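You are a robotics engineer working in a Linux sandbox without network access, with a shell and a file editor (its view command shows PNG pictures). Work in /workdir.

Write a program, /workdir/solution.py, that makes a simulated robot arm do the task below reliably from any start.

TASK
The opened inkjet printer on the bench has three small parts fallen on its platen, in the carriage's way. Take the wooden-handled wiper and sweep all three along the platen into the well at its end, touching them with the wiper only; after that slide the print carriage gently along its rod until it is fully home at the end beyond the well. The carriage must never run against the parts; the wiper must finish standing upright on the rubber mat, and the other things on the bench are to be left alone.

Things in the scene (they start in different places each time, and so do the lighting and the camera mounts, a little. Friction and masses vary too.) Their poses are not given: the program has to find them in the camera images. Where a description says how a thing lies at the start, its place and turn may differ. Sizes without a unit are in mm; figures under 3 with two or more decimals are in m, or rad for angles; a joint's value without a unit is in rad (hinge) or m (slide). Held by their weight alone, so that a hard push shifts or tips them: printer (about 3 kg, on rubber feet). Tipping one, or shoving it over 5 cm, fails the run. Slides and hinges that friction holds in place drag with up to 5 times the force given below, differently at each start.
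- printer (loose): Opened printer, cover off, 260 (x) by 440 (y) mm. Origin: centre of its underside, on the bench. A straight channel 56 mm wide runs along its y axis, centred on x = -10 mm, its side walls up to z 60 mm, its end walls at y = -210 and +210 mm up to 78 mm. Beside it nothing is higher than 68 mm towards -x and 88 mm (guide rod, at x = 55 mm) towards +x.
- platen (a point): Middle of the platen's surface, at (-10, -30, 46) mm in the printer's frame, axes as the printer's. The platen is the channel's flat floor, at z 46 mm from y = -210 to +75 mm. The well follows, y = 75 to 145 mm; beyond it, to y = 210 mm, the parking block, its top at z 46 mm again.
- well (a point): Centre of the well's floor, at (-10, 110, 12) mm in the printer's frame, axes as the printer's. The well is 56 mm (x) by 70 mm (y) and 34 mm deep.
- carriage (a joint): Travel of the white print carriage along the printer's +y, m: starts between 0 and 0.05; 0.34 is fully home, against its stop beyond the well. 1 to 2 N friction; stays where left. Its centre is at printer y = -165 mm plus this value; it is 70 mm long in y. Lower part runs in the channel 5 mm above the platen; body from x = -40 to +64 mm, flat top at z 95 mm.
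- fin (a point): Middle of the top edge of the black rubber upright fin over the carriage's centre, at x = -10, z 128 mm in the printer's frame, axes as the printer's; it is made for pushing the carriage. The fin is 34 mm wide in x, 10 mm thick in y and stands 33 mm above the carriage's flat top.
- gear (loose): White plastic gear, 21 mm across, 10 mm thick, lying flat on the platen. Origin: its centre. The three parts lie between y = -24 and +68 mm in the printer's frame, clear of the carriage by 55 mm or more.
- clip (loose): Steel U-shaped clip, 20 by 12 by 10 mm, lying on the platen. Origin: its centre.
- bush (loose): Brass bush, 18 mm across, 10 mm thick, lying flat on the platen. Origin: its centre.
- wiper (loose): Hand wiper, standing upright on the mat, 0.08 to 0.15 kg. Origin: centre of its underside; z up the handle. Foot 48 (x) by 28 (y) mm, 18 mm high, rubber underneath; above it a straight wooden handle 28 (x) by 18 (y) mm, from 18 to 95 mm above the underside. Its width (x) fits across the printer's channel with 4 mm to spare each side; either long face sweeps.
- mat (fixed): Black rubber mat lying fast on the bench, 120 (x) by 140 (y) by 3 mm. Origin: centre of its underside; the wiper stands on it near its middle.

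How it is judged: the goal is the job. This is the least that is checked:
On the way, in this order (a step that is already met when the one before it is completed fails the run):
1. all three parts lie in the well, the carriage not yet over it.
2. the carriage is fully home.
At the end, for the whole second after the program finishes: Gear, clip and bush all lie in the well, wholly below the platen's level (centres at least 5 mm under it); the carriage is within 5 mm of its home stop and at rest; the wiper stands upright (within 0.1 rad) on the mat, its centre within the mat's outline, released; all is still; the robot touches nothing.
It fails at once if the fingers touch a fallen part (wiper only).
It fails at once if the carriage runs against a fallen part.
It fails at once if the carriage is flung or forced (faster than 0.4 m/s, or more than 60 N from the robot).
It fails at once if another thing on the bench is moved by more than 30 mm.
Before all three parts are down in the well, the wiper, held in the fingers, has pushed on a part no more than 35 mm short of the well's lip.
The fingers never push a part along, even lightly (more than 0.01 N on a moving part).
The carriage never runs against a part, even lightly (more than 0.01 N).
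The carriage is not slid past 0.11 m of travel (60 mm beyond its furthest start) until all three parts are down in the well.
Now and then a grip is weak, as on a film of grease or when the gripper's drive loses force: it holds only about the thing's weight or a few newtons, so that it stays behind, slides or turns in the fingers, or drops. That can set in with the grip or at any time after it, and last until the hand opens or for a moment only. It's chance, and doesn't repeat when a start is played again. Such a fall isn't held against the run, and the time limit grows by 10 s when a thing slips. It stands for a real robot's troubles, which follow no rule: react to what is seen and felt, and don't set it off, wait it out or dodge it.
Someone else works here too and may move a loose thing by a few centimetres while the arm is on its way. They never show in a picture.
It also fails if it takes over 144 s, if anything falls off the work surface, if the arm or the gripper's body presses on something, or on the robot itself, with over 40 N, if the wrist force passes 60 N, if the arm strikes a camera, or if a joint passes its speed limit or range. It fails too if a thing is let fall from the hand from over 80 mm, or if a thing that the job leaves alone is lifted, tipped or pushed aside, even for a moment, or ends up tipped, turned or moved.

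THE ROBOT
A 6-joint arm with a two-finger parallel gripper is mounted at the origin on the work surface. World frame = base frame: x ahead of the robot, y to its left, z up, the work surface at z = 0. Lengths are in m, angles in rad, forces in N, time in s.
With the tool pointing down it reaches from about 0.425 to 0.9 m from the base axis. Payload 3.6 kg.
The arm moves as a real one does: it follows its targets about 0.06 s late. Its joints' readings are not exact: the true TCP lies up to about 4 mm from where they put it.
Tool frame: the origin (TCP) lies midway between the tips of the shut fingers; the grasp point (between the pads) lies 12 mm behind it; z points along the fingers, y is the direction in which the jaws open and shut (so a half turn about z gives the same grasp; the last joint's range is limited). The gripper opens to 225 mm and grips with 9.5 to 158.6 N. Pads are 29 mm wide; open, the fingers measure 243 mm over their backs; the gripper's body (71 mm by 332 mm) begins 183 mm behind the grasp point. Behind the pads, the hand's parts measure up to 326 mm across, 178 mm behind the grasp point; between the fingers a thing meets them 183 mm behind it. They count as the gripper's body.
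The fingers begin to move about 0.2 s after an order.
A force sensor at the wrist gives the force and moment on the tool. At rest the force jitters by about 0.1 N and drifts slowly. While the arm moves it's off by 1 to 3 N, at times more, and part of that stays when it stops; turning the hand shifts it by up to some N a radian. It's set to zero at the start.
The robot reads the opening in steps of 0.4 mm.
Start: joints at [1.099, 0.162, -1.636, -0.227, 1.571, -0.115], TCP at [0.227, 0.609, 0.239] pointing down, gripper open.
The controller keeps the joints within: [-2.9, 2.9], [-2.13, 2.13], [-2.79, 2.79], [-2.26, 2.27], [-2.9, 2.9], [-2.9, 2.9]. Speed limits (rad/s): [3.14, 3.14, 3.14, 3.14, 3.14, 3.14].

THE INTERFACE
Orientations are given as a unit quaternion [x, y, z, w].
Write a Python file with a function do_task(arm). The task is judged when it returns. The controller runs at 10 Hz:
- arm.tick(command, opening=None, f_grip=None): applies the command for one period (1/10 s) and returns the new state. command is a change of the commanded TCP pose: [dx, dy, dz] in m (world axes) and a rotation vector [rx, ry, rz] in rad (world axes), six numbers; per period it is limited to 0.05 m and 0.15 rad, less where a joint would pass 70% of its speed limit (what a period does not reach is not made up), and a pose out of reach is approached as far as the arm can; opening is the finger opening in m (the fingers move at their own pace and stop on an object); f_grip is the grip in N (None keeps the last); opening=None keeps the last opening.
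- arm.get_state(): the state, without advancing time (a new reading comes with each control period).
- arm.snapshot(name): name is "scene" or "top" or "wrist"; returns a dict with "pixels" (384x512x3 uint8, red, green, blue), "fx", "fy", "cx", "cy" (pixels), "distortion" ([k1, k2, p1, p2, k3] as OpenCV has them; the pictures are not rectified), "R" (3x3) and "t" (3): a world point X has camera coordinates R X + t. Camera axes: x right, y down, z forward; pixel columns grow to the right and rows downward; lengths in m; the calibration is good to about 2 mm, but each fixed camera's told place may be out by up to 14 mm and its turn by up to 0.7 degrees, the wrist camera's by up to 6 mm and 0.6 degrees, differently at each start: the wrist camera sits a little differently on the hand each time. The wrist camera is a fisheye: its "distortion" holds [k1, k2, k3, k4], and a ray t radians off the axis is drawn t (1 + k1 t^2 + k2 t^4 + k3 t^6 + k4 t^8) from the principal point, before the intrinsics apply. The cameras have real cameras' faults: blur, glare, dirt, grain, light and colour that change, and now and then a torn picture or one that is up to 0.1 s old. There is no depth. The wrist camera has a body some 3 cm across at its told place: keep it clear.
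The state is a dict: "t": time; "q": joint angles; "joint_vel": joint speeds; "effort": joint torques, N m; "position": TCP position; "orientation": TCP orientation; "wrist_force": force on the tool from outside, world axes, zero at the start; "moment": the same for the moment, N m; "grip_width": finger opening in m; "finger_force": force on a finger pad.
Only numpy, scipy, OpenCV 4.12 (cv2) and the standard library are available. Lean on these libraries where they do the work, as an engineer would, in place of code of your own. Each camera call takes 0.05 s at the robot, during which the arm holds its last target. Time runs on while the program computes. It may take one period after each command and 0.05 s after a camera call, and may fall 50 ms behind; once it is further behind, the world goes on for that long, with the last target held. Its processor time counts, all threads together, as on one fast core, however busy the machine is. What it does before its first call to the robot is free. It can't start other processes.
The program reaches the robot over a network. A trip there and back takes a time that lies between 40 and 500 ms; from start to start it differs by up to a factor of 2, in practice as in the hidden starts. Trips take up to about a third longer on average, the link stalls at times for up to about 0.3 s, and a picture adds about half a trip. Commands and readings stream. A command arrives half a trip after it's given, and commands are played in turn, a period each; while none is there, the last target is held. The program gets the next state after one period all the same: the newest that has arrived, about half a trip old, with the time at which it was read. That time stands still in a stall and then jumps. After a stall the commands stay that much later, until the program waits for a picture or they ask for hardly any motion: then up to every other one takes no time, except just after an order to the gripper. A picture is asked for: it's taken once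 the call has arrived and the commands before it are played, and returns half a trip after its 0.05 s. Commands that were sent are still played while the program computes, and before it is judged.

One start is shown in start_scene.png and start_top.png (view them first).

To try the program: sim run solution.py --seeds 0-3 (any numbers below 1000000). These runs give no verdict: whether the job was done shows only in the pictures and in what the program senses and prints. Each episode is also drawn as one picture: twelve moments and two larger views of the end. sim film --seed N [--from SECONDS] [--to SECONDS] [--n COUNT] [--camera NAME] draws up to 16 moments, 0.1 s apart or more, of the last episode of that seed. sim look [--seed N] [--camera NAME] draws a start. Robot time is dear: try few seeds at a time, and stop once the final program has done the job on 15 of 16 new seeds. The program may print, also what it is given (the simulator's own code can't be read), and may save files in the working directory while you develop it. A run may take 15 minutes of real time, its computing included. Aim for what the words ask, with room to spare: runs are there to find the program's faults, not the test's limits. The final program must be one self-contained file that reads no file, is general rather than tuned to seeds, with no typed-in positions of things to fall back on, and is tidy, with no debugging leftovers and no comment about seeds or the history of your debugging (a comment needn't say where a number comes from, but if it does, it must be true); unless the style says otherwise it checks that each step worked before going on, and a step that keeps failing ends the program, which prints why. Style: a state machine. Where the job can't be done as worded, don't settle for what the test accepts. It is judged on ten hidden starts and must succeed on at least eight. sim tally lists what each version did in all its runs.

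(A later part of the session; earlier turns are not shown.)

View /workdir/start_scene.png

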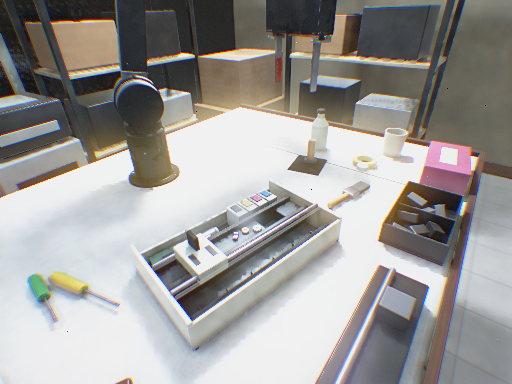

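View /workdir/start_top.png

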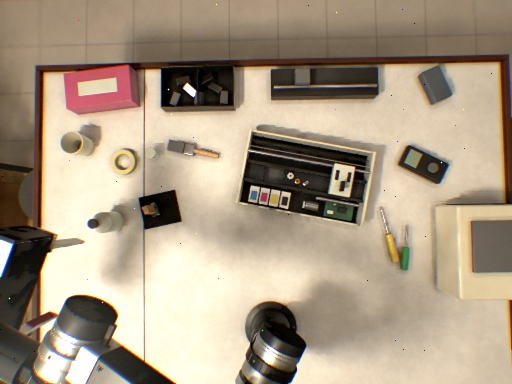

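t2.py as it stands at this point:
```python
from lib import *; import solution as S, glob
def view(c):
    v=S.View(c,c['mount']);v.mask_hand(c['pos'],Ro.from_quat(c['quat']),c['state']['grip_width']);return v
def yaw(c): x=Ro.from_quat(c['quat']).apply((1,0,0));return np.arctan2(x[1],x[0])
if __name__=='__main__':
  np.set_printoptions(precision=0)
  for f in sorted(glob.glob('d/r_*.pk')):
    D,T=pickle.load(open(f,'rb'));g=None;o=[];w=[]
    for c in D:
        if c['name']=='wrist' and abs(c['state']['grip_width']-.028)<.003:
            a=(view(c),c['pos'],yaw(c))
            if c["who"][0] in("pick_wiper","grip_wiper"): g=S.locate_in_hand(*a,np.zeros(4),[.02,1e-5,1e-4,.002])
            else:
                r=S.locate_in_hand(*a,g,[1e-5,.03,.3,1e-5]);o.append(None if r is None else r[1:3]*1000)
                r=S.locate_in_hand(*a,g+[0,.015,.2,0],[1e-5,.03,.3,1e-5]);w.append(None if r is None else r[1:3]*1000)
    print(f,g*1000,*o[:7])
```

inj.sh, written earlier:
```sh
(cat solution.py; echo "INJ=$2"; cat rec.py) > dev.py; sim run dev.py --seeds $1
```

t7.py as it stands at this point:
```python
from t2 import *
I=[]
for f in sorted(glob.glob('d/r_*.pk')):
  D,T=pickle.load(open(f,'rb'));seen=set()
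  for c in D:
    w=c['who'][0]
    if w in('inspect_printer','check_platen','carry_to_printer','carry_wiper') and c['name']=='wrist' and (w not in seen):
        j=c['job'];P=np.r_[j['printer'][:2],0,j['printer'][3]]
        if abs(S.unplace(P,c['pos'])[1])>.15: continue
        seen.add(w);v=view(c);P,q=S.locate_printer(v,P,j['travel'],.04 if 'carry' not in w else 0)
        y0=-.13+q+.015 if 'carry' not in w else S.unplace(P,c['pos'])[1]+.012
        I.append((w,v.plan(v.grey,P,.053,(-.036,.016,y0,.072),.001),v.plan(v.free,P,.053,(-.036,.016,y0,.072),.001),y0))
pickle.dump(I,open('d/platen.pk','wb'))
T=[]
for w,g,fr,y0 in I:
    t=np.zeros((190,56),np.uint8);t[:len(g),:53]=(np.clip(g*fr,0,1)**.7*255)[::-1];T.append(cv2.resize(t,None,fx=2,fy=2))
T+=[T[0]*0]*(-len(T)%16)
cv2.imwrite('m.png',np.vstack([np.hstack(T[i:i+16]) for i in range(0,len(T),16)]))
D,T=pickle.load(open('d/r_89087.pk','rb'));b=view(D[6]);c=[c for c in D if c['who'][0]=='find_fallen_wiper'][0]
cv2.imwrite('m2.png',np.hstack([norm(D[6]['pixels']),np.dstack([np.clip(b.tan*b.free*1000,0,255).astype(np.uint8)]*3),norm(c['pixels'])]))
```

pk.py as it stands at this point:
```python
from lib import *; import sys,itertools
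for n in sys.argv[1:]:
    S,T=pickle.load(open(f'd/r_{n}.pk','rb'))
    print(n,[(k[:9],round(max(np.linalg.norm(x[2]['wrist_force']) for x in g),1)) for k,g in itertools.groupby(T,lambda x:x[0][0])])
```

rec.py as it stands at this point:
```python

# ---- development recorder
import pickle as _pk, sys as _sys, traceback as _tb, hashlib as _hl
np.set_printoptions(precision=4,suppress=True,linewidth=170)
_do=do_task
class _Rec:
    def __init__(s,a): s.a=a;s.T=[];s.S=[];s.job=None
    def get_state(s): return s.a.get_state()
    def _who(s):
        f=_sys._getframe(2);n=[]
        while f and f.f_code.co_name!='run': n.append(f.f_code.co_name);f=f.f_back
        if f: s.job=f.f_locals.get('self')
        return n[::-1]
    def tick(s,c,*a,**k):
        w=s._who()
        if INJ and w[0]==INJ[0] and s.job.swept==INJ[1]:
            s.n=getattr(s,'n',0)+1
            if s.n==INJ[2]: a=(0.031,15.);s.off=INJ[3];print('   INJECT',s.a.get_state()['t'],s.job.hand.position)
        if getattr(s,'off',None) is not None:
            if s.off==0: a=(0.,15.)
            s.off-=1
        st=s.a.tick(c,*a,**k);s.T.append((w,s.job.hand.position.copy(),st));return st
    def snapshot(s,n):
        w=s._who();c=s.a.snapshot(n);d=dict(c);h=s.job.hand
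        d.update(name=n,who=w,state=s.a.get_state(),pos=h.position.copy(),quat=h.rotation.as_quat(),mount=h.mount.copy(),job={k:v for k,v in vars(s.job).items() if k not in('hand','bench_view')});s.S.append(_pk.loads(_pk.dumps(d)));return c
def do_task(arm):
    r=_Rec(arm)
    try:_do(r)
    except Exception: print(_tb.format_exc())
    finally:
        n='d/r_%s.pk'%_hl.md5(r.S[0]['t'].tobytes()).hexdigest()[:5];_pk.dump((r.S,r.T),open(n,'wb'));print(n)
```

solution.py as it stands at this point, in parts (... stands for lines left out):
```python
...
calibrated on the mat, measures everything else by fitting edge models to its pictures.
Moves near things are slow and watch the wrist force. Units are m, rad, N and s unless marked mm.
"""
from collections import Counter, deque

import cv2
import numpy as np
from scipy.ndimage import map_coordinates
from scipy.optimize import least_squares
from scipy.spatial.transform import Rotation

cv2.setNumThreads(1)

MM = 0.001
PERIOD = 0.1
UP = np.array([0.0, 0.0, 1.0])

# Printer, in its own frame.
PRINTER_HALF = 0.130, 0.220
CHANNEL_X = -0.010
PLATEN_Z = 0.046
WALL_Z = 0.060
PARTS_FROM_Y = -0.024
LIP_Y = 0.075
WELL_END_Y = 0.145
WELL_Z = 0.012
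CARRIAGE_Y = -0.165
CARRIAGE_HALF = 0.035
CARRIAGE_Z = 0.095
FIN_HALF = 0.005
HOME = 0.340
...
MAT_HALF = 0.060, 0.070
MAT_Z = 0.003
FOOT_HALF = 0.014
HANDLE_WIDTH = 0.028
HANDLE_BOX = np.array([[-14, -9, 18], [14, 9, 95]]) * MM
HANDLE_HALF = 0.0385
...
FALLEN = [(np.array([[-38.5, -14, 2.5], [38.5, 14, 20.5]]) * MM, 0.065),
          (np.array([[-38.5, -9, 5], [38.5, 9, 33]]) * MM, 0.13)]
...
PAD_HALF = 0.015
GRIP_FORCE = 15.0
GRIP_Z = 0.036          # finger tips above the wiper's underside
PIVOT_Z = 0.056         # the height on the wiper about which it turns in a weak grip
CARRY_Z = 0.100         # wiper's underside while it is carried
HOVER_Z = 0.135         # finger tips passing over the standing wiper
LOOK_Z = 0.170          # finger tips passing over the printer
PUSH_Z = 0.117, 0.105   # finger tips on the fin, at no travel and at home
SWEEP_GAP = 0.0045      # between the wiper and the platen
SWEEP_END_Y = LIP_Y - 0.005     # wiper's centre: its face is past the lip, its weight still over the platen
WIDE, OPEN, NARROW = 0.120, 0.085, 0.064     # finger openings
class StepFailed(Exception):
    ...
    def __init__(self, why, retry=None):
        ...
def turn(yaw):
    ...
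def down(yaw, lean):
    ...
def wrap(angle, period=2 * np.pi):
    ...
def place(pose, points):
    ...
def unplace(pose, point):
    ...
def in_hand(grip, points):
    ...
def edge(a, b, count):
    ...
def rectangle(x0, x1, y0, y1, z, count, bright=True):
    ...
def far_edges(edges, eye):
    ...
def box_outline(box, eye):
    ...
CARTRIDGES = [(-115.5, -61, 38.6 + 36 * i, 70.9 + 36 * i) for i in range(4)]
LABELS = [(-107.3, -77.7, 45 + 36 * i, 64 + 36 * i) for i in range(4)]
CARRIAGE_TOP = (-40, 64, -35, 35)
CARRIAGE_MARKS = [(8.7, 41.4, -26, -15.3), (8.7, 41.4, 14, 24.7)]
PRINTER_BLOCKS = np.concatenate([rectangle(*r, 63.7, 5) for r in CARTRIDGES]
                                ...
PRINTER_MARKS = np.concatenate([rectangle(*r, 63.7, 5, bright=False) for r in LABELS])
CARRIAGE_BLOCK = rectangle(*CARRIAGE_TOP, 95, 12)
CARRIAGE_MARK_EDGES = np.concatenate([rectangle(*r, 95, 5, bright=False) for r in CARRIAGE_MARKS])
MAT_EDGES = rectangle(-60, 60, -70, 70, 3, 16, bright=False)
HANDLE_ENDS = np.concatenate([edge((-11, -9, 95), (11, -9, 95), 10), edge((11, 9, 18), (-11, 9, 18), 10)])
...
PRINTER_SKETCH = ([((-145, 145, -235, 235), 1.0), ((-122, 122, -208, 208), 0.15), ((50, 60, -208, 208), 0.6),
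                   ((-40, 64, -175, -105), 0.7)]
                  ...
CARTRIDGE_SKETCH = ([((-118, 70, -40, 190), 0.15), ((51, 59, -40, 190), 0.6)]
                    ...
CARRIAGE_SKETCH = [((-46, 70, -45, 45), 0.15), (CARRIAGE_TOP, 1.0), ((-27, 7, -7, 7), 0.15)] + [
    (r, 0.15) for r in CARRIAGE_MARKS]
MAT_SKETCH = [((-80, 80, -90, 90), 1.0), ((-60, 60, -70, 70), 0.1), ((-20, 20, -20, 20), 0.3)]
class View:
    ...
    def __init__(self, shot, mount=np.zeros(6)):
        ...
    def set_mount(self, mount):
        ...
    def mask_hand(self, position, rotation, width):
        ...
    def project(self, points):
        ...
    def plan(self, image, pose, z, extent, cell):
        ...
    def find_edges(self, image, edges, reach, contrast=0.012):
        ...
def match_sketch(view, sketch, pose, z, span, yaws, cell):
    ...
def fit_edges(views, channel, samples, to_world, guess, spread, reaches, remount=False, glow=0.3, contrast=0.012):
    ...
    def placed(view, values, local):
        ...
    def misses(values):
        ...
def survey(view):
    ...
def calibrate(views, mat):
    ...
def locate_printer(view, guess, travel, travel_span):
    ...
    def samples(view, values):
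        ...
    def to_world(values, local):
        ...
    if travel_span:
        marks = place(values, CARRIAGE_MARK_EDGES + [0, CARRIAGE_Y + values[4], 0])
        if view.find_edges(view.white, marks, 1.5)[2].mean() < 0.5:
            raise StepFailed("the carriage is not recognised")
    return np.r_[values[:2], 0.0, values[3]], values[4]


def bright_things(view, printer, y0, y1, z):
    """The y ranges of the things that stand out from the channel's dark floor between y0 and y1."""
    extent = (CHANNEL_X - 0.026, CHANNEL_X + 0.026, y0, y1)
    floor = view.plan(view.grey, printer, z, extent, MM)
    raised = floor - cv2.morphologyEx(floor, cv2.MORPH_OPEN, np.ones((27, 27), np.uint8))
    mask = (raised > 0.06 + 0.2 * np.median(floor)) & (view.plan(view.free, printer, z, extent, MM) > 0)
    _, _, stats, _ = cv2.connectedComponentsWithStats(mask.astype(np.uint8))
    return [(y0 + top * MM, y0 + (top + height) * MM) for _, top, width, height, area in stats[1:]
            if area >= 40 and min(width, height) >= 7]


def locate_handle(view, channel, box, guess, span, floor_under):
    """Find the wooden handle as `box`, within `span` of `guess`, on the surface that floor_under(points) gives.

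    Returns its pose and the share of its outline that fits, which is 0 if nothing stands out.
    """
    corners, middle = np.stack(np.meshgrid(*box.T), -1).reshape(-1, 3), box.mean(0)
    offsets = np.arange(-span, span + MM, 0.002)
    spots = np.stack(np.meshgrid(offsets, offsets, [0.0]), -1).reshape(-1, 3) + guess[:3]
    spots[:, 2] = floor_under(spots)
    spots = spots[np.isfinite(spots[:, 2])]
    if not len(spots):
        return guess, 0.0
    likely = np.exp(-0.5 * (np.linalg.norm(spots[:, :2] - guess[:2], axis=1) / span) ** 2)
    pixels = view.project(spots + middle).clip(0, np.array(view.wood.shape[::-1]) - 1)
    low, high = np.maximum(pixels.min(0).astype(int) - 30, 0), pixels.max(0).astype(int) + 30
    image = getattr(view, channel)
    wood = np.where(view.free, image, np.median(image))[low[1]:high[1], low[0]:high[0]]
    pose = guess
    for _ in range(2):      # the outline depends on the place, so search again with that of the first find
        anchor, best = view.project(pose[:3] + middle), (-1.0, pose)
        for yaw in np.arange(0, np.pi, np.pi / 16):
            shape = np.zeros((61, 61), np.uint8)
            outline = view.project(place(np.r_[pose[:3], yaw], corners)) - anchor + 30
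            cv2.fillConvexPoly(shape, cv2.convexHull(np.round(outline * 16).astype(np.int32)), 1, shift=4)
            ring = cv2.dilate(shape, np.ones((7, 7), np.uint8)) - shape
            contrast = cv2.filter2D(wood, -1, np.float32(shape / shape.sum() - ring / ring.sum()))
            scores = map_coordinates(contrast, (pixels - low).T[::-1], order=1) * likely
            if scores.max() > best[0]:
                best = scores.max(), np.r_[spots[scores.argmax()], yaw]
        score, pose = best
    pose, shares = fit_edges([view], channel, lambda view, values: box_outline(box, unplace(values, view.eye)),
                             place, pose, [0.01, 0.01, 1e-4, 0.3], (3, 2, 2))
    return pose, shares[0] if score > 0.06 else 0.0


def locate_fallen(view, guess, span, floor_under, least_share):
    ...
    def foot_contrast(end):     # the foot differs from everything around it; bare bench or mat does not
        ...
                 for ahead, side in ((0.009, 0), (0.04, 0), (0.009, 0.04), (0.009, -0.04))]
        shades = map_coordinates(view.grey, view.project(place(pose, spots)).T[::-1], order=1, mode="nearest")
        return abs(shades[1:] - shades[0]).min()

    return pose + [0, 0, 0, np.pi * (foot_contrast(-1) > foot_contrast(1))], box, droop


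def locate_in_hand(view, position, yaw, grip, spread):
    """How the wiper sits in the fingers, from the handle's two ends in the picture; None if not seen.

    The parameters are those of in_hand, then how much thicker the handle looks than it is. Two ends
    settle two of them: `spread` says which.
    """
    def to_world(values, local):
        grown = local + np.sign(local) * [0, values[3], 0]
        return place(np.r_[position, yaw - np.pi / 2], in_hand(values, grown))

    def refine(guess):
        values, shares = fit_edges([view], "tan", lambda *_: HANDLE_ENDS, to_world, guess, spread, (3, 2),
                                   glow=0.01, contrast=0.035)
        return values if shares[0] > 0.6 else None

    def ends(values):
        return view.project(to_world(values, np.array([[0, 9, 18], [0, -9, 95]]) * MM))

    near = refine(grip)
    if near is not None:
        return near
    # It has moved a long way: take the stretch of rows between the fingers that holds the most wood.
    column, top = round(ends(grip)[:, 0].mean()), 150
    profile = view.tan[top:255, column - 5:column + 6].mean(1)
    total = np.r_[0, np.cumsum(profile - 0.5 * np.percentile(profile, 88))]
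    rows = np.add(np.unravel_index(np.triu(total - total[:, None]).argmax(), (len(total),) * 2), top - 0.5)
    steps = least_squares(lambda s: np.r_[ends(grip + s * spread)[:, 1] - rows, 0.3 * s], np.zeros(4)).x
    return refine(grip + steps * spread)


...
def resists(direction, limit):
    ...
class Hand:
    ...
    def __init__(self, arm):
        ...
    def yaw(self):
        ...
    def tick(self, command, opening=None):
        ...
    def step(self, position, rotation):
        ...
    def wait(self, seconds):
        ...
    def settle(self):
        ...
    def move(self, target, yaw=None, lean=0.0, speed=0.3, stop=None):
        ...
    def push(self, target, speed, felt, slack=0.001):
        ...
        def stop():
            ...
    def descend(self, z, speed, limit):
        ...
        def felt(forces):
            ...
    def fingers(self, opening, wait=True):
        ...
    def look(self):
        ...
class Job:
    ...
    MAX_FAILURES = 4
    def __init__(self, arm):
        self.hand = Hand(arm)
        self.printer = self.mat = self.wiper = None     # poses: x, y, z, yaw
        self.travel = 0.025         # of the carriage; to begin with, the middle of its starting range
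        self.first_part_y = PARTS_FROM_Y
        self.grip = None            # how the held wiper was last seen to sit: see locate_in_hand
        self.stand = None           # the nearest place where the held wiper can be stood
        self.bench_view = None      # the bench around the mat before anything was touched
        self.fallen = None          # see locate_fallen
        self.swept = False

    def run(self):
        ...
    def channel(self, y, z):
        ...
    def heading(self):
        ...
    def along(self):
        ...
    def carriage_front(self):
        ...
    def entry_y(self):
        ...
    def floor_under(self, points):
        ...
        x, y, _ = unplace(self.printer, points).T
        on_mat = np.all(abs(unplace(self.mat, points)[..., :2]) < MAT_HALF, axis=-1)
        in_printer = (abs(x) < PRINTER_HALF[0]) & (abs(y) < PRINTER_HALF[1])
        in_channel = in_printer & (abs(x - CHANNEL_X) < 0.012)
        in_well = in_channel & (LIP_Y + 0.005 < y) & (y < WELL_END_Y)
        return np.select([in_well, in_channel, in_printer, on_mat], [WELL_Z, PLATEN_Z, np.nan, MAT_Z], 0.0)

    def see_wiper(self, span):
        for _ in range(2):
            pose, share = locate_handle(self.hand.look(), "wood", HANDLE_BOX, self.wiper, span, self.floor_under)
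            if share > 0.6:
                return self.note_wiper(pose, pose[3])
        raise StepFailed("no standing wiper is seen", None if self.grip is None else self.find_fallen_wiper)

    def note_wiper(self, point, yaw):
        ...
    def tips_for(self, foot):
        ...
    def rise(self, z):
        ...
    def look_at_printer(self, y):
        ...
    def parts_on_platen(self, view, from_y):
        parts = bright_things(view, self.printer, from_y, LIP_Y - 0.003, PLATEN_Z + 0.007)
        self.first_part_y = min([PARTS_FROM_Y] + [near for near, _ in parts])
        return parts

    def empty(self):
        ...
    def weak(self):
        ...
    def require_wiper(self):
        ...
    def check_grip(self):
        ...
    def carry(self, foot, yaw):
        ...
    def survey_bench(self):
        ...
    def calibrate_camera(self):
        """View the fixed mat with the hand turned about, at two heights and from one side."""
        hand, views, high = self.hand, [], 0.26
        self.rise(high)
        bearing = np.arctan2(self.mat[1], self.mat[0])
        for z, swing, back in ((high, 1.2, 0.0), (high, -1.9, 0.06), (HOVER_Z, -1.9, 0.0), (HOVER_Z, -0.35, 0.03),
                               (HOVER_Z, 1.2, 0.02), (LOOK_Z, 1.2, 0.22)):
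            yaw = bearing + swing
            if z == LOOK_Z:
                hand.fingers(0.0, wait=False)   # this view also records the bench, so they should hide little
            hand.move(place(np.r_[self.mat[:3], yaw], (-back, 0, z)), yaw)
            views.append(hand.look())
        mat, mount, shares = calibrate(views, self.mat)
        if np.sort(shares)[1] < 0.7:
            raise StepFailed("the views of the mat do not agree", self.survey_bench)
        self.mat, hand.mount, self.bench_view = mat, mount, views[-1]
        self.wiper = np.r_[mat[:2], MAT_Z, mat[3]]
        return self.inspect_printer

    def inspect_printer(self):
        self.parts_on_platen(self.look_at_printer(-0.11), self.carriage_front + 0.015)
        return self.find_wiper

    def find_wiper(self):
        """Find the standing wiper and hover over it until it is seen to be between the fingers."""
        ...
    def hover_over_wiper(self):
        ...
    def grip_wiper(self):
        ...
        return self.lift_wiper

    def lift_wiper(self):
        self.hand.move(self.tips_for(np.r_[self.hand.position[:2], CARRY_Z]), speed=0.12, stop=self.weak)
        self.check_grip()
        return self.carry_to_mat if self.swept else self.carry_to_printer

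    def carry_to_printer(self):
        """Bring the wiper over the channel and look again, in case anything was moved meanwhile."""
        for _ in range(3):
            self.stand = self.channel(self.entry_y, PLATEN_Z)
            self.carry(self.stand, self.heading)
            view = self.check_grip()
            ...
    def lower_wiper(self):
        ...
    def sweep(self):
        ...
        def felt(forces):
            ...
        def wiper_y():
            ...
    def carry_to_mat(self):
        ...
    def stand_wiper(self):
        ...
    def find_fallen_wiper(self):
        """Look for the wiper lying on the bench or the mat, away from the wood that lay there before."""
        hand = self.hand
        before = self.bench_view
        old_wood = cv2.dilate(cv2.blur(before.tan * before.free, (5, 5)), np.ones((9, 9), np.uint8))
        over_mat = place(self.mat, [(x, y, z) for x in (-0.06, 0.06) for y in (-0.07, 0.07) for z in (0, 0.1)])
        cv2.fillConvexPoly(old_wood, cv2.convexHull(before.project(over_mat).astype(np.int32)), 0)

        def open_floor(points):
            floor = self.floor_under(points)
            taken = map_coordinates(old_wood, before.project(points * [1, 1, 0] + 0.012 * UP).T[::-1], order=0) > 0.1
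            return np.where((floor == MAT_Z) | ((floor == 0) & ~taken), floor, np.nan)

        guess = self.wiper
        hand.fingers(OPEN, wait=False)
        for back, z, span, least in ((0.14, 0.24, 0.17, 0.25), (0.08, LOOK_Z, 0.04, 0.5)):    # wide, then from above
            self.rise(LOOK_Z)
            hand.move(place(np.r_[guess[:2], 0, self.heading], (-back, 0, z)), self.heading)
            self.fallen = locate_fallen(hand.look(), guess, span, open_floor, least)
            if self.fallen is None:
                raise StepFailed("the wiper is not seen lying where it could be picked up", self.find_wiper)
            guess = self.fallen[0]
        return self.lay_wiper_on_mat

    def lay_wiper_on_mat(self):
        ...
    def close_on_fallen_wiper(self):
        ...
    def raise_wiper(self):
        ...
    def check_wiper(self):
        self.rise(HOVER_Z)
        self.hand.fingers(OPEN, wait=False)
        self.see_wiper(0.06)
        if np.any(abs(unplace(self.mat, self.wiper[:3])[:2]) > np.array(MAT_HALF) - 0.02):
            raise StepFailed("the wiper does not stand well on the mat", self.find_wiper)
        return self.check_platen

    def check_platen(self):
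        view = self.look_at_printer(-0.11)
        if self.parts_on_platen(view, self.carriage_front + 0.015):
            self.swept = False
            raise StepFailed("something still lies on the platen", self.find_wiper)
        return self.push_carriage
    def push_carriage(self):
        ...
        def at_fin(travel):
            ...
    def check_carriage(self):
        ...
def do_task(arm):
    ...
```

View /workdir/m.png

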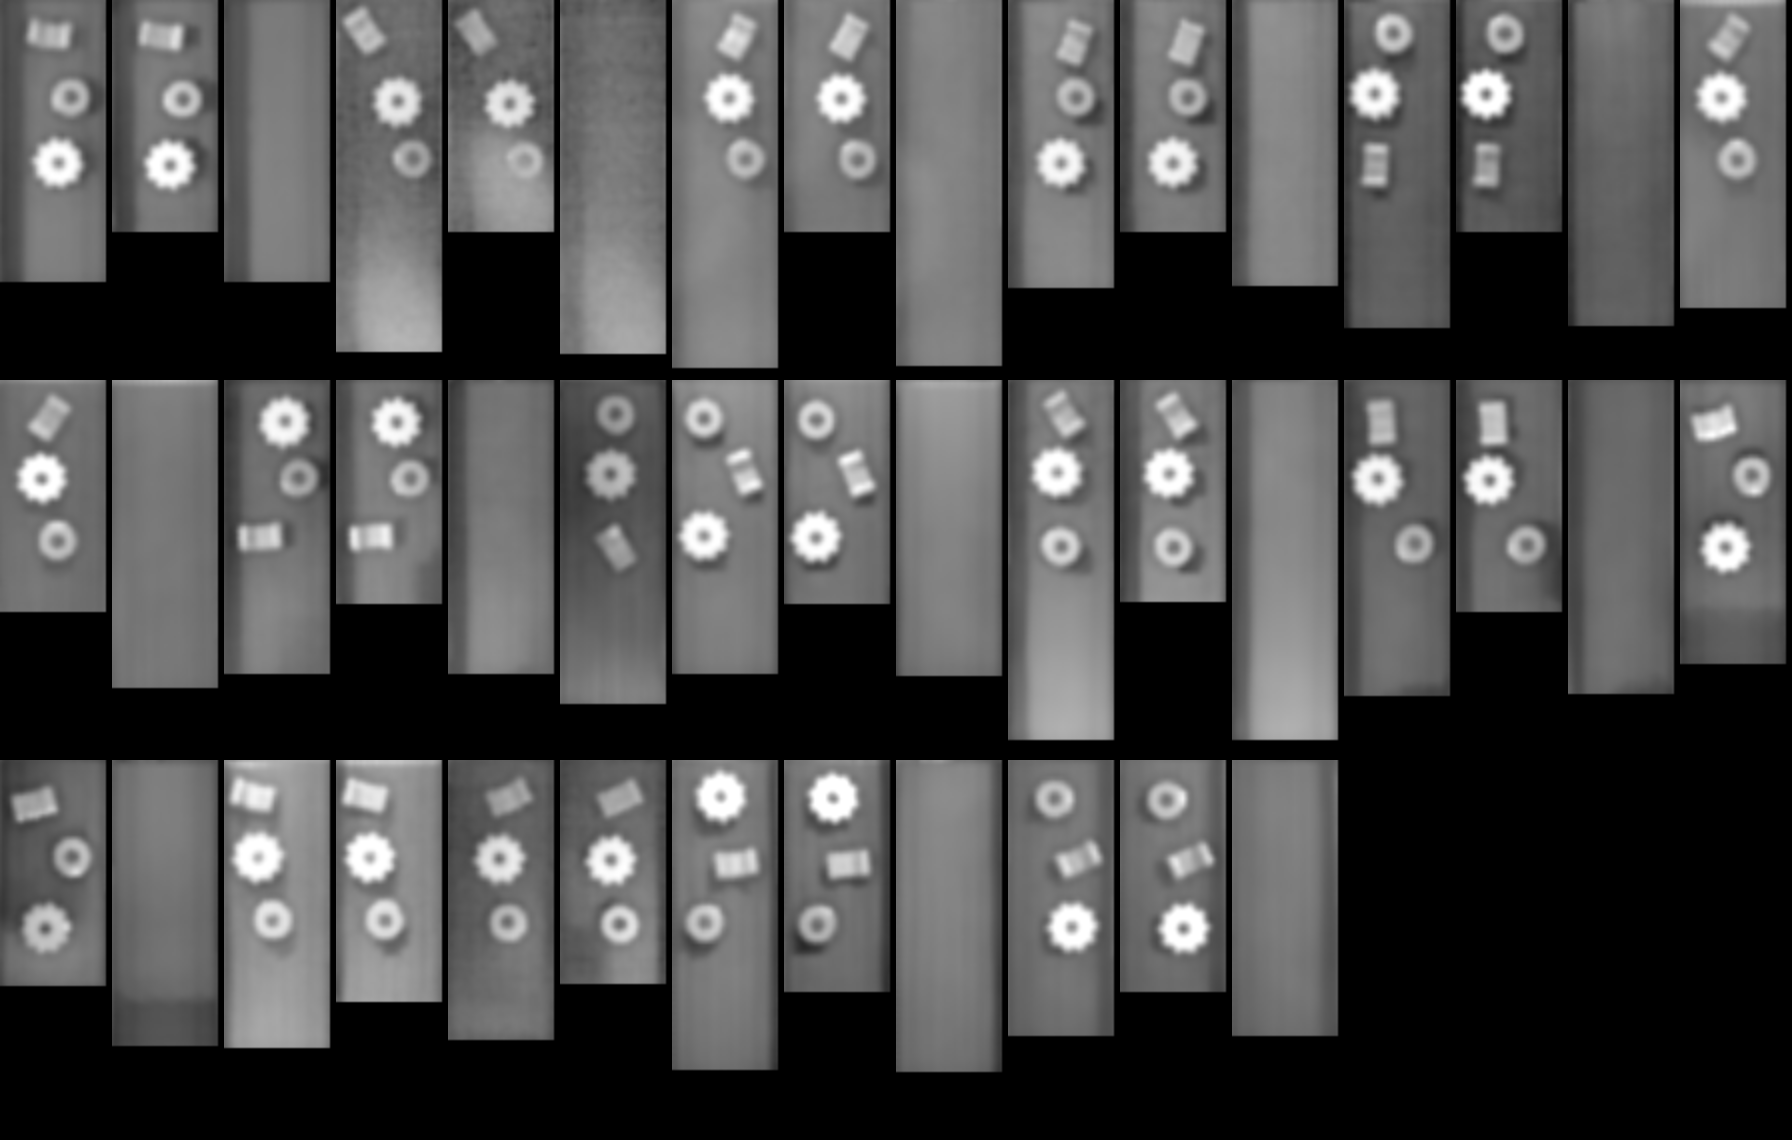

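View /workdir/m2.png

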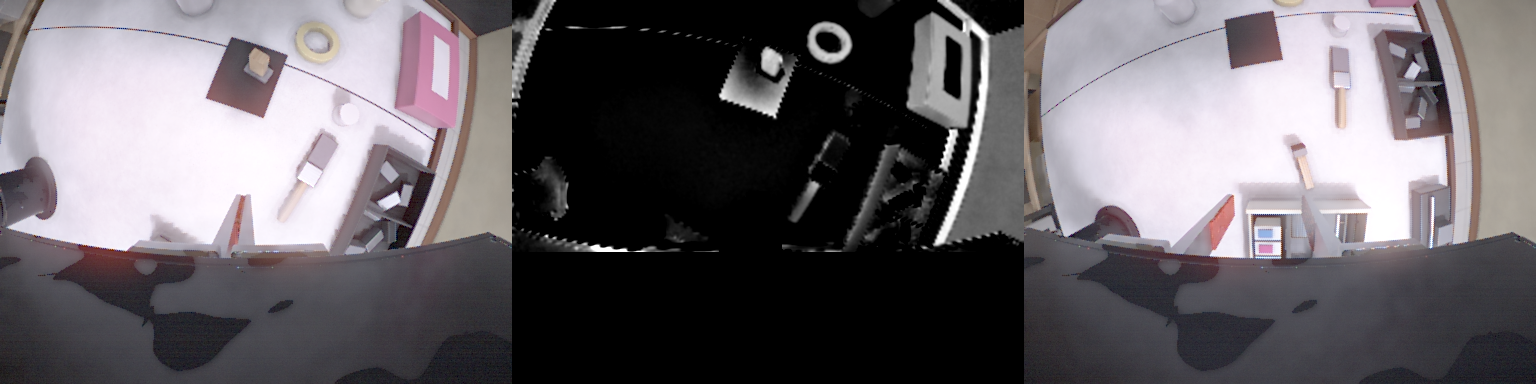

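```bash
cd /workdir; python3 - <<'E'
s=open('solution.py').read()
def R(a,b,n=1):
    global s
    assert s.count(a)>=1,a
    s=s.replace(a,b)
a=s.index("def bright_things(");b=s.index("def locate_handle(")
s=s[:a]+'''def find_parts(view, printer, from_y):
    """The y of each part on the platen beyond `from_y`: a spot brighter than nearly all of a ring around it."""
    extent = (CHANNEL_X - 0.026, CHANNEL_X + 0.026, from_y, LIP_Y + 0.008)
    platen = view.plan(view.grey, printer, PLATEN_Z + 0.007, extent, MM)
    ring = cv2.circle(np.zeros((29, 29), np.uint8), (14, 14), 14, 1)
    around = percentile_filter(platen, 75, footprint=ring, mode="nearest")
    standing_out = (cv2.blur(platen, (9, 9)) - around) / (around + 0.15)
    peaks = (standing_out == cv2.dilate(standing_out, np.ones((15, 15), np.uint8))) & (standing_out > 0.2)
    ys = from_y + np.nonzero(peaks[:, 4:-4])[0] * MM
    return list(ys[ys < LIP_Y + 0.002])


'''+s[b:]
R("import map_coordinates","import map_coordinates, percentile_filter")
R('''        parts = bright_things(view, self.printer, from_y, LIP_Y - 0.003, PLATEN_Z + 0.007)
        self.first_part_y = min([PARTS_FROM_Y] + [near for near, _ in parts])
''','''        parts = find_parts(view, self.printer, from_y)
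        self.first_part_y = min([PARTS_FROM_Y] + [y - PART_RADIUS for y in parts])
''')
R("PARTS_FROM_Y = -0.024\n","PARTS_FROM_Y = -0.024\nPART_RADIUS = 0.011\n")
a=s.index("        before = self.bench_view\n");b=s.index("        guess = self.wiper\n")
s=s[:a]+'''
        def open_floor(points):
            floor = self.floor_under(points)
            bare = seen_without_wood(self.first_views, self.mat, points * [1, 1, 0] + 0.012 * UP)
            return np.where((floor == MAT_Z) | ((floor == 0) & bare), floor, np.nan)

'''+s[b:]
R('''def locate_in_hand(''','''def seen_without_wood(views, mat, points):
    """Which points some of the views show, with nothing wood-coloured near them in any of them."""
    over_mat = place(mat, [(x, y, z) for x in (-0.06, 0.06) for y in (-0.07, 0.07) for z in (0, 0.1)])
    seen, wood = np.zeros((2, len(points)), bool)
    for view in views:
        clear = cv2.fillConvexPoly(view.free.copy(), cv2.convexHull(view.project(over_mat).astype(np.int32)), 0)
        tan = cv2.dilate(cv2.blur(view.tan * clear, (5, 5)), np.ones((11, 11), np.uint8))
        pixels = view.project(points).T[::-1]
        seen |= map_coordinates(clear, pixels, order=0) > 0
        wood |= map_coordinates(tan, pixels, order=0) > 0.09
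    return seen & ~wood


def locate_in_hand(''')
R("self.mat, hand.mount, self.bench_view = mat, mount, views[-1]","self.mat, hand.mount, self.first_views = mat, mount, views")
R("self.bench_view = None      # the bench","self.first_views = []       # the bench")
R("(0.08, LOOK_Z, 0.04, 0.5))","(0.08, LOOK_Z, 0.04, 0.75))")
open('solution.py','w').write(s)
E
sed -i "s/'bench_view'/'first_views'/" rec.py
cat > t8.py <<'E'
from t2 import *
import time
src=open('solution.py').read();a=src.index('def find_parts');b=src.index('def locate_handle')
ns=dict(vars(S));exec(src[a:b].replace('> 0.2)','> 0.03)').replace('return list(ys[ys < LIP_Y + 0.002])','return [(round(y*1000),round(float(v),2)) for y,v in zip(ys,standing_out[:,4:-4][peaks[:,4:-4]]) if y<LIP_Y+.002]'),ns)
for f in sorted(glob.glob('d/r_*.pk')):
  D,T=pickle.load(open(f,'rb'));o=[]
  for c in D:
    w=c['who'][0]
    if w in('inspect_printer','check_platen','carry_to_printer','carry_wiper') and c['name']=='wrist':
        j=c['job'];P=np.r_[j['printer'][:2],0,j['printer'][3]]
        if abs(S.unplace(P,c['pos'])[1])>.15: continue
        v=view(c);P,q=S.locate_printer(v,P,j['travel'],.04 if 'carry' not in w else 0)
        y0=-.13+q+.015 if 'carry' not in w else S.unplace(P,c['pos'])[1]+.012
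        o.append(w[:5]+str(ns['find_parts'](v,P,y0)).replace(' ',''))
  print(f[4:9],*o[:4])
I=[]
for n in ('89087','dc537','ac7e4','23c07','6f757','55abe'):
  D,T=pickle.load(open(f'd/r_{n}.pk','rb'));V=[view(c) for c in D[1:7]];m=D[-1]['job']['mat']
  for v in V: v.set_mount(D[-1]['mount'])
  x,y=np.meshgrid(np.arange(-.25,.25,.002),np.arange(.3,-.35,-.002));t=time.time()
  b=S.seen_without_wood(V,m,np.c_[x.ravel()+m[0],y.ravel()+m[1],x.ravel()*0+.012]).reshape(x.shape)
  c=dict(D[2],R=V[1].R,t=V[1].t);im=norm(ortho(c,(m[0],m[1],0),.012,(-.25,.25),(-.35,.3),.002));im[~b[:len(im),:im.shape[1]],1]//=2;I.append(im)
cv2.imwrite('m.png',np.hstack(I))
E
OMP_NUM_THREADS=1 python3 t8.py
```

View /workdir/m.png

```text
0854d inspe[(-9,0.73),(22,0.48),(54,0.62)] carry[(-10,0.71),(23,0.53),(54,0.65)] check[]
23c07 inspe[(-98,0.03),(-6,0.44),(22,0.7),(53,0.7),(58,0.04)] carry[(-6,0.12),(21,0.61),(56,0.67)] check[(-99,0.04)]
55abe inspe[(-56,0.04),(-6,0.34),(1,0.03),(23,0.66),(53,0.69),(67,0.03)] carry[(-9,0.05),(-5,0.42),(23,0.7),(54,0.67)] check[(-56,0.04),(-19,0.05)]
6f757 inspe[(-9,0.66),(26,0.34),(48,0.4),(65,0.04)] carry[(-8,0.65),(25,0.33),(50,0.51),(67,0.06)] check[(66,0.03)]
707e3 inspe[(-15,0.83),(26,0.96),(57,0.66)] carry[(-14,0.88),(26,1.17),(58,0.64)] check[]
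7c1d9 inspe[(-48,0.03),(-3,0.53),(24,0.74),(50,0.56)] carry[(-32,0.03),(-3,0.62),(24,0.78),(50,0.61)] check[]
8082c inspe[(-63,0.04),(-40,0.05),(-6,0.75),(21,0.38),(51,0.75)] carry[(-28,0.05),(-5,0.76),(-1,0.04),(21,0.42),(51,0.75)] carry[(-22,0.03),(11,0.69),(22,0.4),(34,0.04),(51,0.74)] check[(-60,0.05)]
89087 inspe[(-85,0.03),(-11,0.7),(25,0.59),(54,0.47)]
9cb4b inspe[(-5,0.73),(22,0.74),(33,0.49),(56,0.4)] carry[(-5,0.74),(6,0.2),(21,0.79),(23,0.05),(32,0.67),(49,0.53)] check[(67,0.06)]
a869c inspe[(-100,0.04),(-6,0.56),(26,0.76),(52,0.52)] carry[(-7,0.43),(26,0.73),(52,0.62)] check[(-100,0.04)]
a9db1 inspe[(-70,0.04),(-12,0.59),(23,0.84),(52,0.83)] carry[(-29,0.04),(-10,0.55),(22,0.98),(51,1.08)] check[(-70,0.04)]
ac7e4 inspe[(-35,0.05),(-12,0.88),(21,0.77),(49,1.15)] carry[(-24,0.17),(-12,0.35),(1,0.13),(1,0.06),(22,0.64),(50,0.87),(62,0.08)] carry[(-12,0.36),(2,0.06),(25,0.65),(49,0.77),(62,0.07)] check[(-23,0.03)]
d2b09 inspe[(-60,0.04),(-4,0.53),(25,0.64),(54,0.6)] carry[(-4,0.49),(24,0.67),(54,0.65)] carry[(3,0.47),(25,0.66),(55,0.68)] carry[(3,0.48),(25,0.65),(54,0.65)]
dc537 inspe[(-58,0.06),(-58,0.05),(-10,0.53),(22,0.61),(53,0.66)] carry[(-9,0.5),(3,0.04),(22,0.67),(53,0.65)] carry[(-34,0.05),(-12,0.48),(21,0.67),(52,0.57)] carry[(-35,0.06),(-7,0.51),(22,0.71),(53,0.57)]
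e357b inspe[(-35,0.03),(-6,0.51),(21,0.8),(55,0.77)] carry[(-6,0.54),(21,0.82),(54,0.87)] check[(56,0.03)]
f856c inspe[(-39,0.04),(-11,0.8),(20,0.7),(52,0.49),(53,0.52)] carry[(-12,0.78),(20,0.7),(53,0.57)] check[(-39,0.03)]
```

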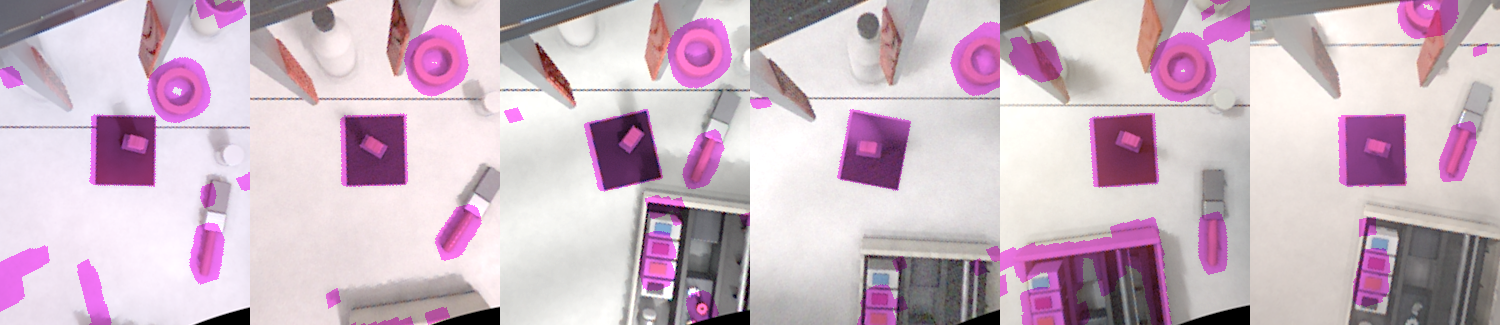

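```bash
cd /workdir; python3 - <<'E'
s=open('solution.py').read()
def R(a,b,n=1):
    global s
    assert s.count(a)>=1,a
    s=s.replace(a,b)
a=s.index("\n        def open_floor");b=s.index("        guess = self.wiper\n")
s=s[:a]+'''
        def open_floor(points):
            floor = self.floor_for_search(points)
            return np.where(floor <= MAT_Z, floor, np.nan)

'''+s[b:]
R('''    def see_wiper(self, span):''','''    def floor_for_search(self, points):
        """As floor_under, but without the parts of the bench where other wooden things could be taken for it."""
        floor = self.floor_under(points)
        bare = seen_without_wood(self.first_views, self.mat, points * [1, 1, 0] + 0.012 * UP)
        return np.where((floor == 0) & ~bare, np.nan, floor)

    def see_wiper(self, span):''')
R('HANDLE_BOX, self.wiper, span, self.floor_under)','HANDLE_BOX, self.wiper, span, self.floor_for_search)')
R('lying on the bench or the mat, away from the wood that lay there before."""','lying on the bench or the mat."""')
open('solution.py','w').write(s)
E
bash inj.sh 15 "('carry_to_printer',False,8,4)";bash inj.sh 16 "('carry_to_mat',True,20,4)"
```

```text
seed 15: stopped at 144.01 s: out of time (144.01 s, 3.59 s of it while the program computed)
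  peaks (forces smoothed over 0.04 s; joint_speed as a share of its limit): {'wrist_N': 12.35, 'joint_speed': 0.39}
  printed:
      0.0 s  survey_bench
      0.0 s  calibrate_camera
     18.2 s  inspect_printer
     22.2 s  find_wiper
     28.4 s  grip_wiper
     33.6 s  lift_wiper
     35.8 s  carry_to_printer
       INJECT 36.3917 [0.5099 0.2928 0.136 ]
             the wiper is no longer in the fingers
     37.9 s  find_wiper
             no standing wiper is seen
     41.9 s  find_fallen_wiper
     46.8 s  lay_wiper_on_mat
     60.9 s  raise_wiper
     84.6 s  find_wiper
     90.7 s  grip_wiper
     96.9 s  lift_wiper
     99.1 s  carry_to_printer
    103.8 s  lower_wiper
    110.0 s  sweep
    113.9 s  sweep
    118.1 s  lift_wiper
    120.0 s  carry_to_mat
    124.2 s  stand_wiper
    131.3 s  check_wiper
    133.6 s  check_platen
    138.6 s  push_carriage
    d/r_89087.pk
seed 15 drawn, picture: /workdir/pics/film_29_15.png
1 run
seed 16: ran (136.14 s, 4.04 s of it while the program computed)
  peaks (forces smoothed over 0.04 s; joint_speed as a share of its limit): {'wrist_N': 7.51, 'joint_speed': 0.39}
  printed:
      0.0 s  survey_bench
      0.0 s  calibrate_camera
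     17.7 s  inspect_printer
     20.6 s  find_wiper
     25.7 s  grip_wiper
     30.6 s  lift_wiper
     32.7 s  carry_to_printer
     36.1 s  lower_wiper
     40.5 s  sweep
     44.3 s  sweep
     48.2 s  lift_wiper
     49.9 s  carry_to_mat
       INJECT 51.775 [0.3749 0.2832 0.136 ]
             the wiper is no longer in the fingers
     54.1 s  find_wiper
             no standing wiper is seen
     57.1 s  find_fallen_wiper
     62.2 s  lay_wiper_on_mat
     77.1 s  raise_wiper
    105.0 s  check_wiper
    106.2 s  check_platen
    110.2 s  push_carriage
    128.6 s  check_carriage
             the printer is not recognised (19% of its edges fit)
    130.3 s  check_carriage
             the printer is not recognised (20% of its edges fit)
    131.7 s  check_carriage
             the printer is not recognised (21% of its edges fit)
    133.1 s  check_carriage
             the printer is not recognised (20% of its edges fit)
    Giving up: check_carriage keeps failing (the printer is not recognised (20% of its edges fit)).
    d/r_012c5.pk
seed 16 drawn, picture: /workdir/pics/film_30_16.png
1 run
```

```bash
cd /workdir; python3 - <<'E'
from t2 import *
import itertools
D,T=pickle.load(open('d/r_012c5.pk','rb'))
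c=D[-1];v=view(c);j=c['job'];g=j['printer'];print(j['travel'],g,S.unplace(g,c['pos']))
car=np.add(S.CARRIAGE_TOP,np.array([0,0,1,1])*(S.CARRIAGE_Y+j['travel'])/S.MM),.9
for span in (.07,.01):
  p,sc=S.match_sketch(v,S.CARTRIDGE_SKETCH+[car],g,S.WALL_Z,(span,span),np.arange(-.3,.31,.03),.002);print(p,sc)
cv2.imwrite('m.png',np.hstack([cv2.resize(norm(c['pixels']),None,fx=2,fy=2),cv2.resize(norm(D[-5]['pixels']),None,fx=2,fy=2)]))
for n in ('012c5','89087'):
  D,T=pickle.load(open(f'd/r_{n}.pk','rb'))
  print([(k,len(list(g))) for k,g in itertools.groupby(T,lambda x:'.'.join(w[:7] for w in x[0] if w not in('tick','step')))])
E
```

View /workdir/m.png

```text
0.34299999999999997 [ 0.5455 -0.0471  0.     -0.0644] [-0.01  0.05  0.17]
[0.5699 0.0225 0.     0.2356] 0.47168582677841187
[ 0.5455 -0.0471  0.     -0.0644] 0.4325534403324127
[('survey_.fingers', 1), ('calibra.rise.move', 3), ('calibra.move', 18), ('calibra.look.wait', 5), ('calibra.move', 30), ('calibra.look.wait', 5), ('calibra.move', 9), ('calibra.look.wait', 5), ('calibra.move', 17), ('calibra.look.wait', 5), ('calibra.move', 17), ('calibra.look.wait', 5), ('calibra.fingers', 1), ('calibra.move', 12), ('calibra.look.wait', 5), ('inspect.look_at.fingers', 1), ('inspect.look_at.move', 14), ('inspect.look_at.look.wait', 5), ('find_wi.fingers', 1), ('find_wi.move', 20), ('find_wi.see_wip.look.wait', 5), ('find_wi.hover_o.move', 5), ('find_wi.see_wip.look.wait', 5), ('grip_wi.fingers', 1), ('grip_wi.hover_o.move', 1), ('grip_wi.descend.push.move', 16), ('grip_wi.descend.push.wait', 5), ('grip_wi.fingers', 1), ('grip_wi.fingers.wait', 12), ('grip_wi.look.wait', 5), ('lift_wi.move', 11), ('lift_wi.check_g.look.wait', 5), ('carry_t.carry.move', 23), ('carry_t.check_g.look.wait', 5), ('lower_w.carry.move', 1), ('lower_w.descend.push.move', 5), ('lower_w.descend.push.wait', 4), ('lower_w.descend.push.move', 15), ('lower_w.descend.push.wait', 6), ('lower_w.check_g.look.wait', 5), ('sweep.wait', 3), ('sweep.push.move',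 19), ('sweep.push.wait', 5), ('sweep.check_g.look.wait', 5), ('sweep.wait', 3), ('sweep.push.move', 16), ('sweep.push.wait', 5), ('sweep.move', 4), ('sweep.check_g.look.wait', 5), ('lift_wi.move', 7), ('lift_wi.check_g.look.wait', 5), ('carry_t.carry.move', 19), ('carry_t.check_g.look.wait', 10), ('find_wi.fingers', 1), ('find_wi.rise.move', 1), ('find_wi.move', 3), ('find_wi.see_wip.look.wait', 10), ('find_fa.fingers', 1), ('find_fa.rise.move', 5), ('find_fa.move', 7), ('find_fa.look.wait', 5), ('find_fa.move', 9), ('find_fa.look.wait', 5), ('lay_wip.fingers', 1), ('lay_wip.move', 18), ('lay_wip.settle.wait', 6), ('lay_wip.descend.push.move', 7), ('lay_wip.descend.push.wait', 5), ('lay_wip.descend.push.move', 21), ('lay_wip.descend.push.wait', 5), ('lay_wip.close_o.fingers', 1), ('lay_wip.close_o.fingers.wait', 11), ('lay_wip.close_o.wait', 3), ('lay_wip.rise.move', 12), ('lay_wip.move', 18), ('lay_wip.descend.push.move', 22), ('lay_wip.descend.push.wait', 5), ('lay_wip.fingers', 1), ('lay_wip.fingers.wait', 10), ('raise_w.move', 25), ('raise_w.settle.wait', 20), ('raise_w.descend.push.move', 9), ('raise_w.descend.push.wait', 15), ('raise_w.close_o.fingers', 1), ('raise_w.close_o.fingers.wait', 11), ('raise_w.close_o.wait', 3), ('raise_w.rise.move', 7), ('raise_w.move', 71), ('raise_w.settle.wait', 20), ('raise_w.descend.push.move', 13), ('raise_w.descend.push.wait', 15), ('raise_w.descend.push.move', 15), ('raise_w.descend.push.wait', 15), ('raise_w.fingers', 1), ('raise_w.fingers.wait', 9), ('raise_w.rise.move', 9), ('raise_w.move', 20), ('check_w.fingers', 1), ('check_w.see_wip.look.wait', 5), ('check_p.look_at.fingers', 1), ('check_p.look_at.rise.move', 5), ('check_p.look_at.move', 21), ('check_p.look_at.look.wait', 5), ('push_ca.fingers', 1), ('push_ca.move', 5), ('push_ca.fingers', 1), ('push_ca.fingers.wait', 8), ('push_ca.descend.push.move', 9), ('push_ca.descend.push.wait', 15), ('push_ca.move', 5), ('push_ca.push.move', 57), ('push_ca.push.wait', 15), ('push_ca.wait',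 3), ('push_ca.push.move', 36), ('push_ca.push.wait', 15), ('push_ca.move', 4), ('push_ca.rise.move', 8), ('check_c.look_at.fingers', 1), ('check_c.look_at.move', 7), ('check_c.look_at.look.wait', 5), ('check_c.look_at.fingers', 1), ('check_c.look_at.move', 1), ('check_c.look_at.look.wait', 5), ('check_c.look_at.fingers', 1), ('check_c.look_at.move', 1), ('check_c.look_at.look.wait', 5), ('check_c.look_at.fingers', 1), ('check_c.look_at.move', 1), ('check_c.look_at.look.wait', 5)]
[('survey_.fingers', 1), ('calibra.rise.move', 3), ('calibra.move', 16), ('calibra.look.wait', 5), ('calibra.move', 30), ('calibra.look.wait', 5), ('calibra.move', 9), ('calibra.look.wait', 5), ('calibra.move', 17), ('calibra.look.wait', 5), ('calibra.move', 17), ('calibra.look.wait', 5), ('calibra.fingers', 1), ('calibra.move', 12), ('calibra.look.wait', 5), ('inspect.look_at.fingers', 1), ('inspect.look_at.move', 23), ('inspect.look_at.look.wait', 5), ('find_wi.fingers', 1), ('find_wi.move', 28), ('find_wi.see_wip.look.wait', 5), ('find_wi.hover_o.move', 5), ('find_wi.see_wip.look.wait', 5), ('grip_wi.fingers', 1), ('grip_wi.hover_o.move', 2), ('grip_wi.descend.push.move', 16), ('grip_wi.descend.push.wait', 5), ('grip_wi.fingers', 1), ('grip_wi.fingers.wait', 13), ('grip_wi.look.wait', 5), ('lift_wi.move', 11), ('lift_wi.check_g.look.wait', 5), ('carry_t.carry.move', 21), ('find_wi.fingers', 1), ('find_wi.move', 13), ('find_wi.see_wip.look.wait', 10), ('find_fa.fingers', 1), ('find_fa.rise.move', 5), ('find_fa.move', 7), ('find_fa.look.wait', 5), ('find_fa.move', 5), ('find_fa.look.wait', 5), ('lay_wip.fingers', 1), ('lay_wip.move', 7), ('lay_wip.settle.wait', 6), ('lay_wip.descend.push.move', 7), ('lay_wip.descend.push.wait', 5), ('lay_wip.descend.push.move', 21), ('lay_wip.descend.push.wait', 5), ('lay_wip.close_o.fingers', 1), ('lay_wip.close_o.fingers.wait', 11), ('lay_wip.close_o.wait', 3), ('lay_wip.rise.move', 12), ('lay_wip.move', 18), ('lay_wip.descend.push.move', 23), ('lay_wip.descend.push.wait',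 7), ('lay_wip.fingers', 1), ('lay_wip.fingers.wait', 9), ('raise_w.move', 25), ('raise_w.settle.wait', 8), ('raise_w.descend.push.move', 10), ('raise_w.descend.push.wait', 5), ('raise_w.close_o.fingers', 1), ('raise_w.close_o.fingers.wait', 11), ('raise_w.close_o.wait', 3), ('raise_w.rise.move', 7), ('raise_w.move', 70), ('raise_w.settle.wait', 20), ('raise_w.descend.push.move', 13), ('raise_w.descend.push.wait', 6), ('raise_w.descend.push.move', 15), ('raise_w.descend.push.wait', 4), ('raise_w.descend.push.move', 1), ('raise_w.fingers', 1), ('raise_w.fingers.wait', 9), ('raise_w.rise.move', 9), ('raise_w.move', 19), ('find_wi.fingers', 1), ('find_wi.rise.move', 1), ('find_wi.move', 31), ('find_wi.see_wip.look.wait', 5), ('find_wi.hover_o.move', 3), ('find_wi.see_wip.look.wait', 5), ('grip_wi.fingers', 1), ('grip_wi.hover_o.move', 1), ('grip_wi.descend.push.move', 16), ('grip_wi.descend.push.wait', 15), ('grip_wi.fingers', 1), ('grip_wi.fingers.wait', 13), ('grip_wi.look.wait', 5), ('lift_wi.move', 11), ('lift_wi.check_g.look.wait', 5), ('carry_t.carry.move', 35), ('carry_t.check_g.look.wait', 5), ('lower_w.carry.move', 1), ('lower_w.descend.push.move', 5), ('lower_w.descend.push.wait', 13), ('lower_w.descend.push.move', 15), ('lower_w.descend.push.wait', 15), ('lower_w.check_g.look.wait', 5), ('sweep.wait', 3), ('sweep.push.move', 19), ('sweep.push.wait', 6), ('sweep.check_g.look.wait', 5), ('sweep.wait', 3), ('sweep.push.move', 16), ('sweep.push.wait', 6), ('sweep.move', 4), ('sweep.check_g.look.wait', 5), ('lift_wi.move', 7), ('lift_wi.check_g.look.wait', 5), ('carry_t.carry.move', 30), ('carry_t.check_g.look.wait', 5), ('stand_w.move', 1), ('stand_w.settle.wait', 20), ('stand_w.descend.push.move', 12), ('stand_w.descend.push.wait', 6), ('stand_w.descend.push.move', 7), ('stand_w.descend.push.wait', 15), ('stand_w.fingers', 1), ('stand_w.fingers.wait', 9), ('check_w.rise.move', 10), ('check_w.fingers', 1), ('check_w.see_wip.look.wait', 5), ('check_p.look_at.fingers',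 1), ('check_p.look_at.rise.move', 5), ('check_p.look_at.move', 29), ('check_p.look_at.look.wait', 5), ('push_ca.fingers', 1), ('push_ca.move', 5), ('push_ca.fingers', 1), ('push_ca.fingers.wait', 9), ('push_ca.descend.push.move', 9), ('push_ca.descend.push.wait', 15), ('push_ca.move', 5), ('push_ca.push.move', 5)]
```

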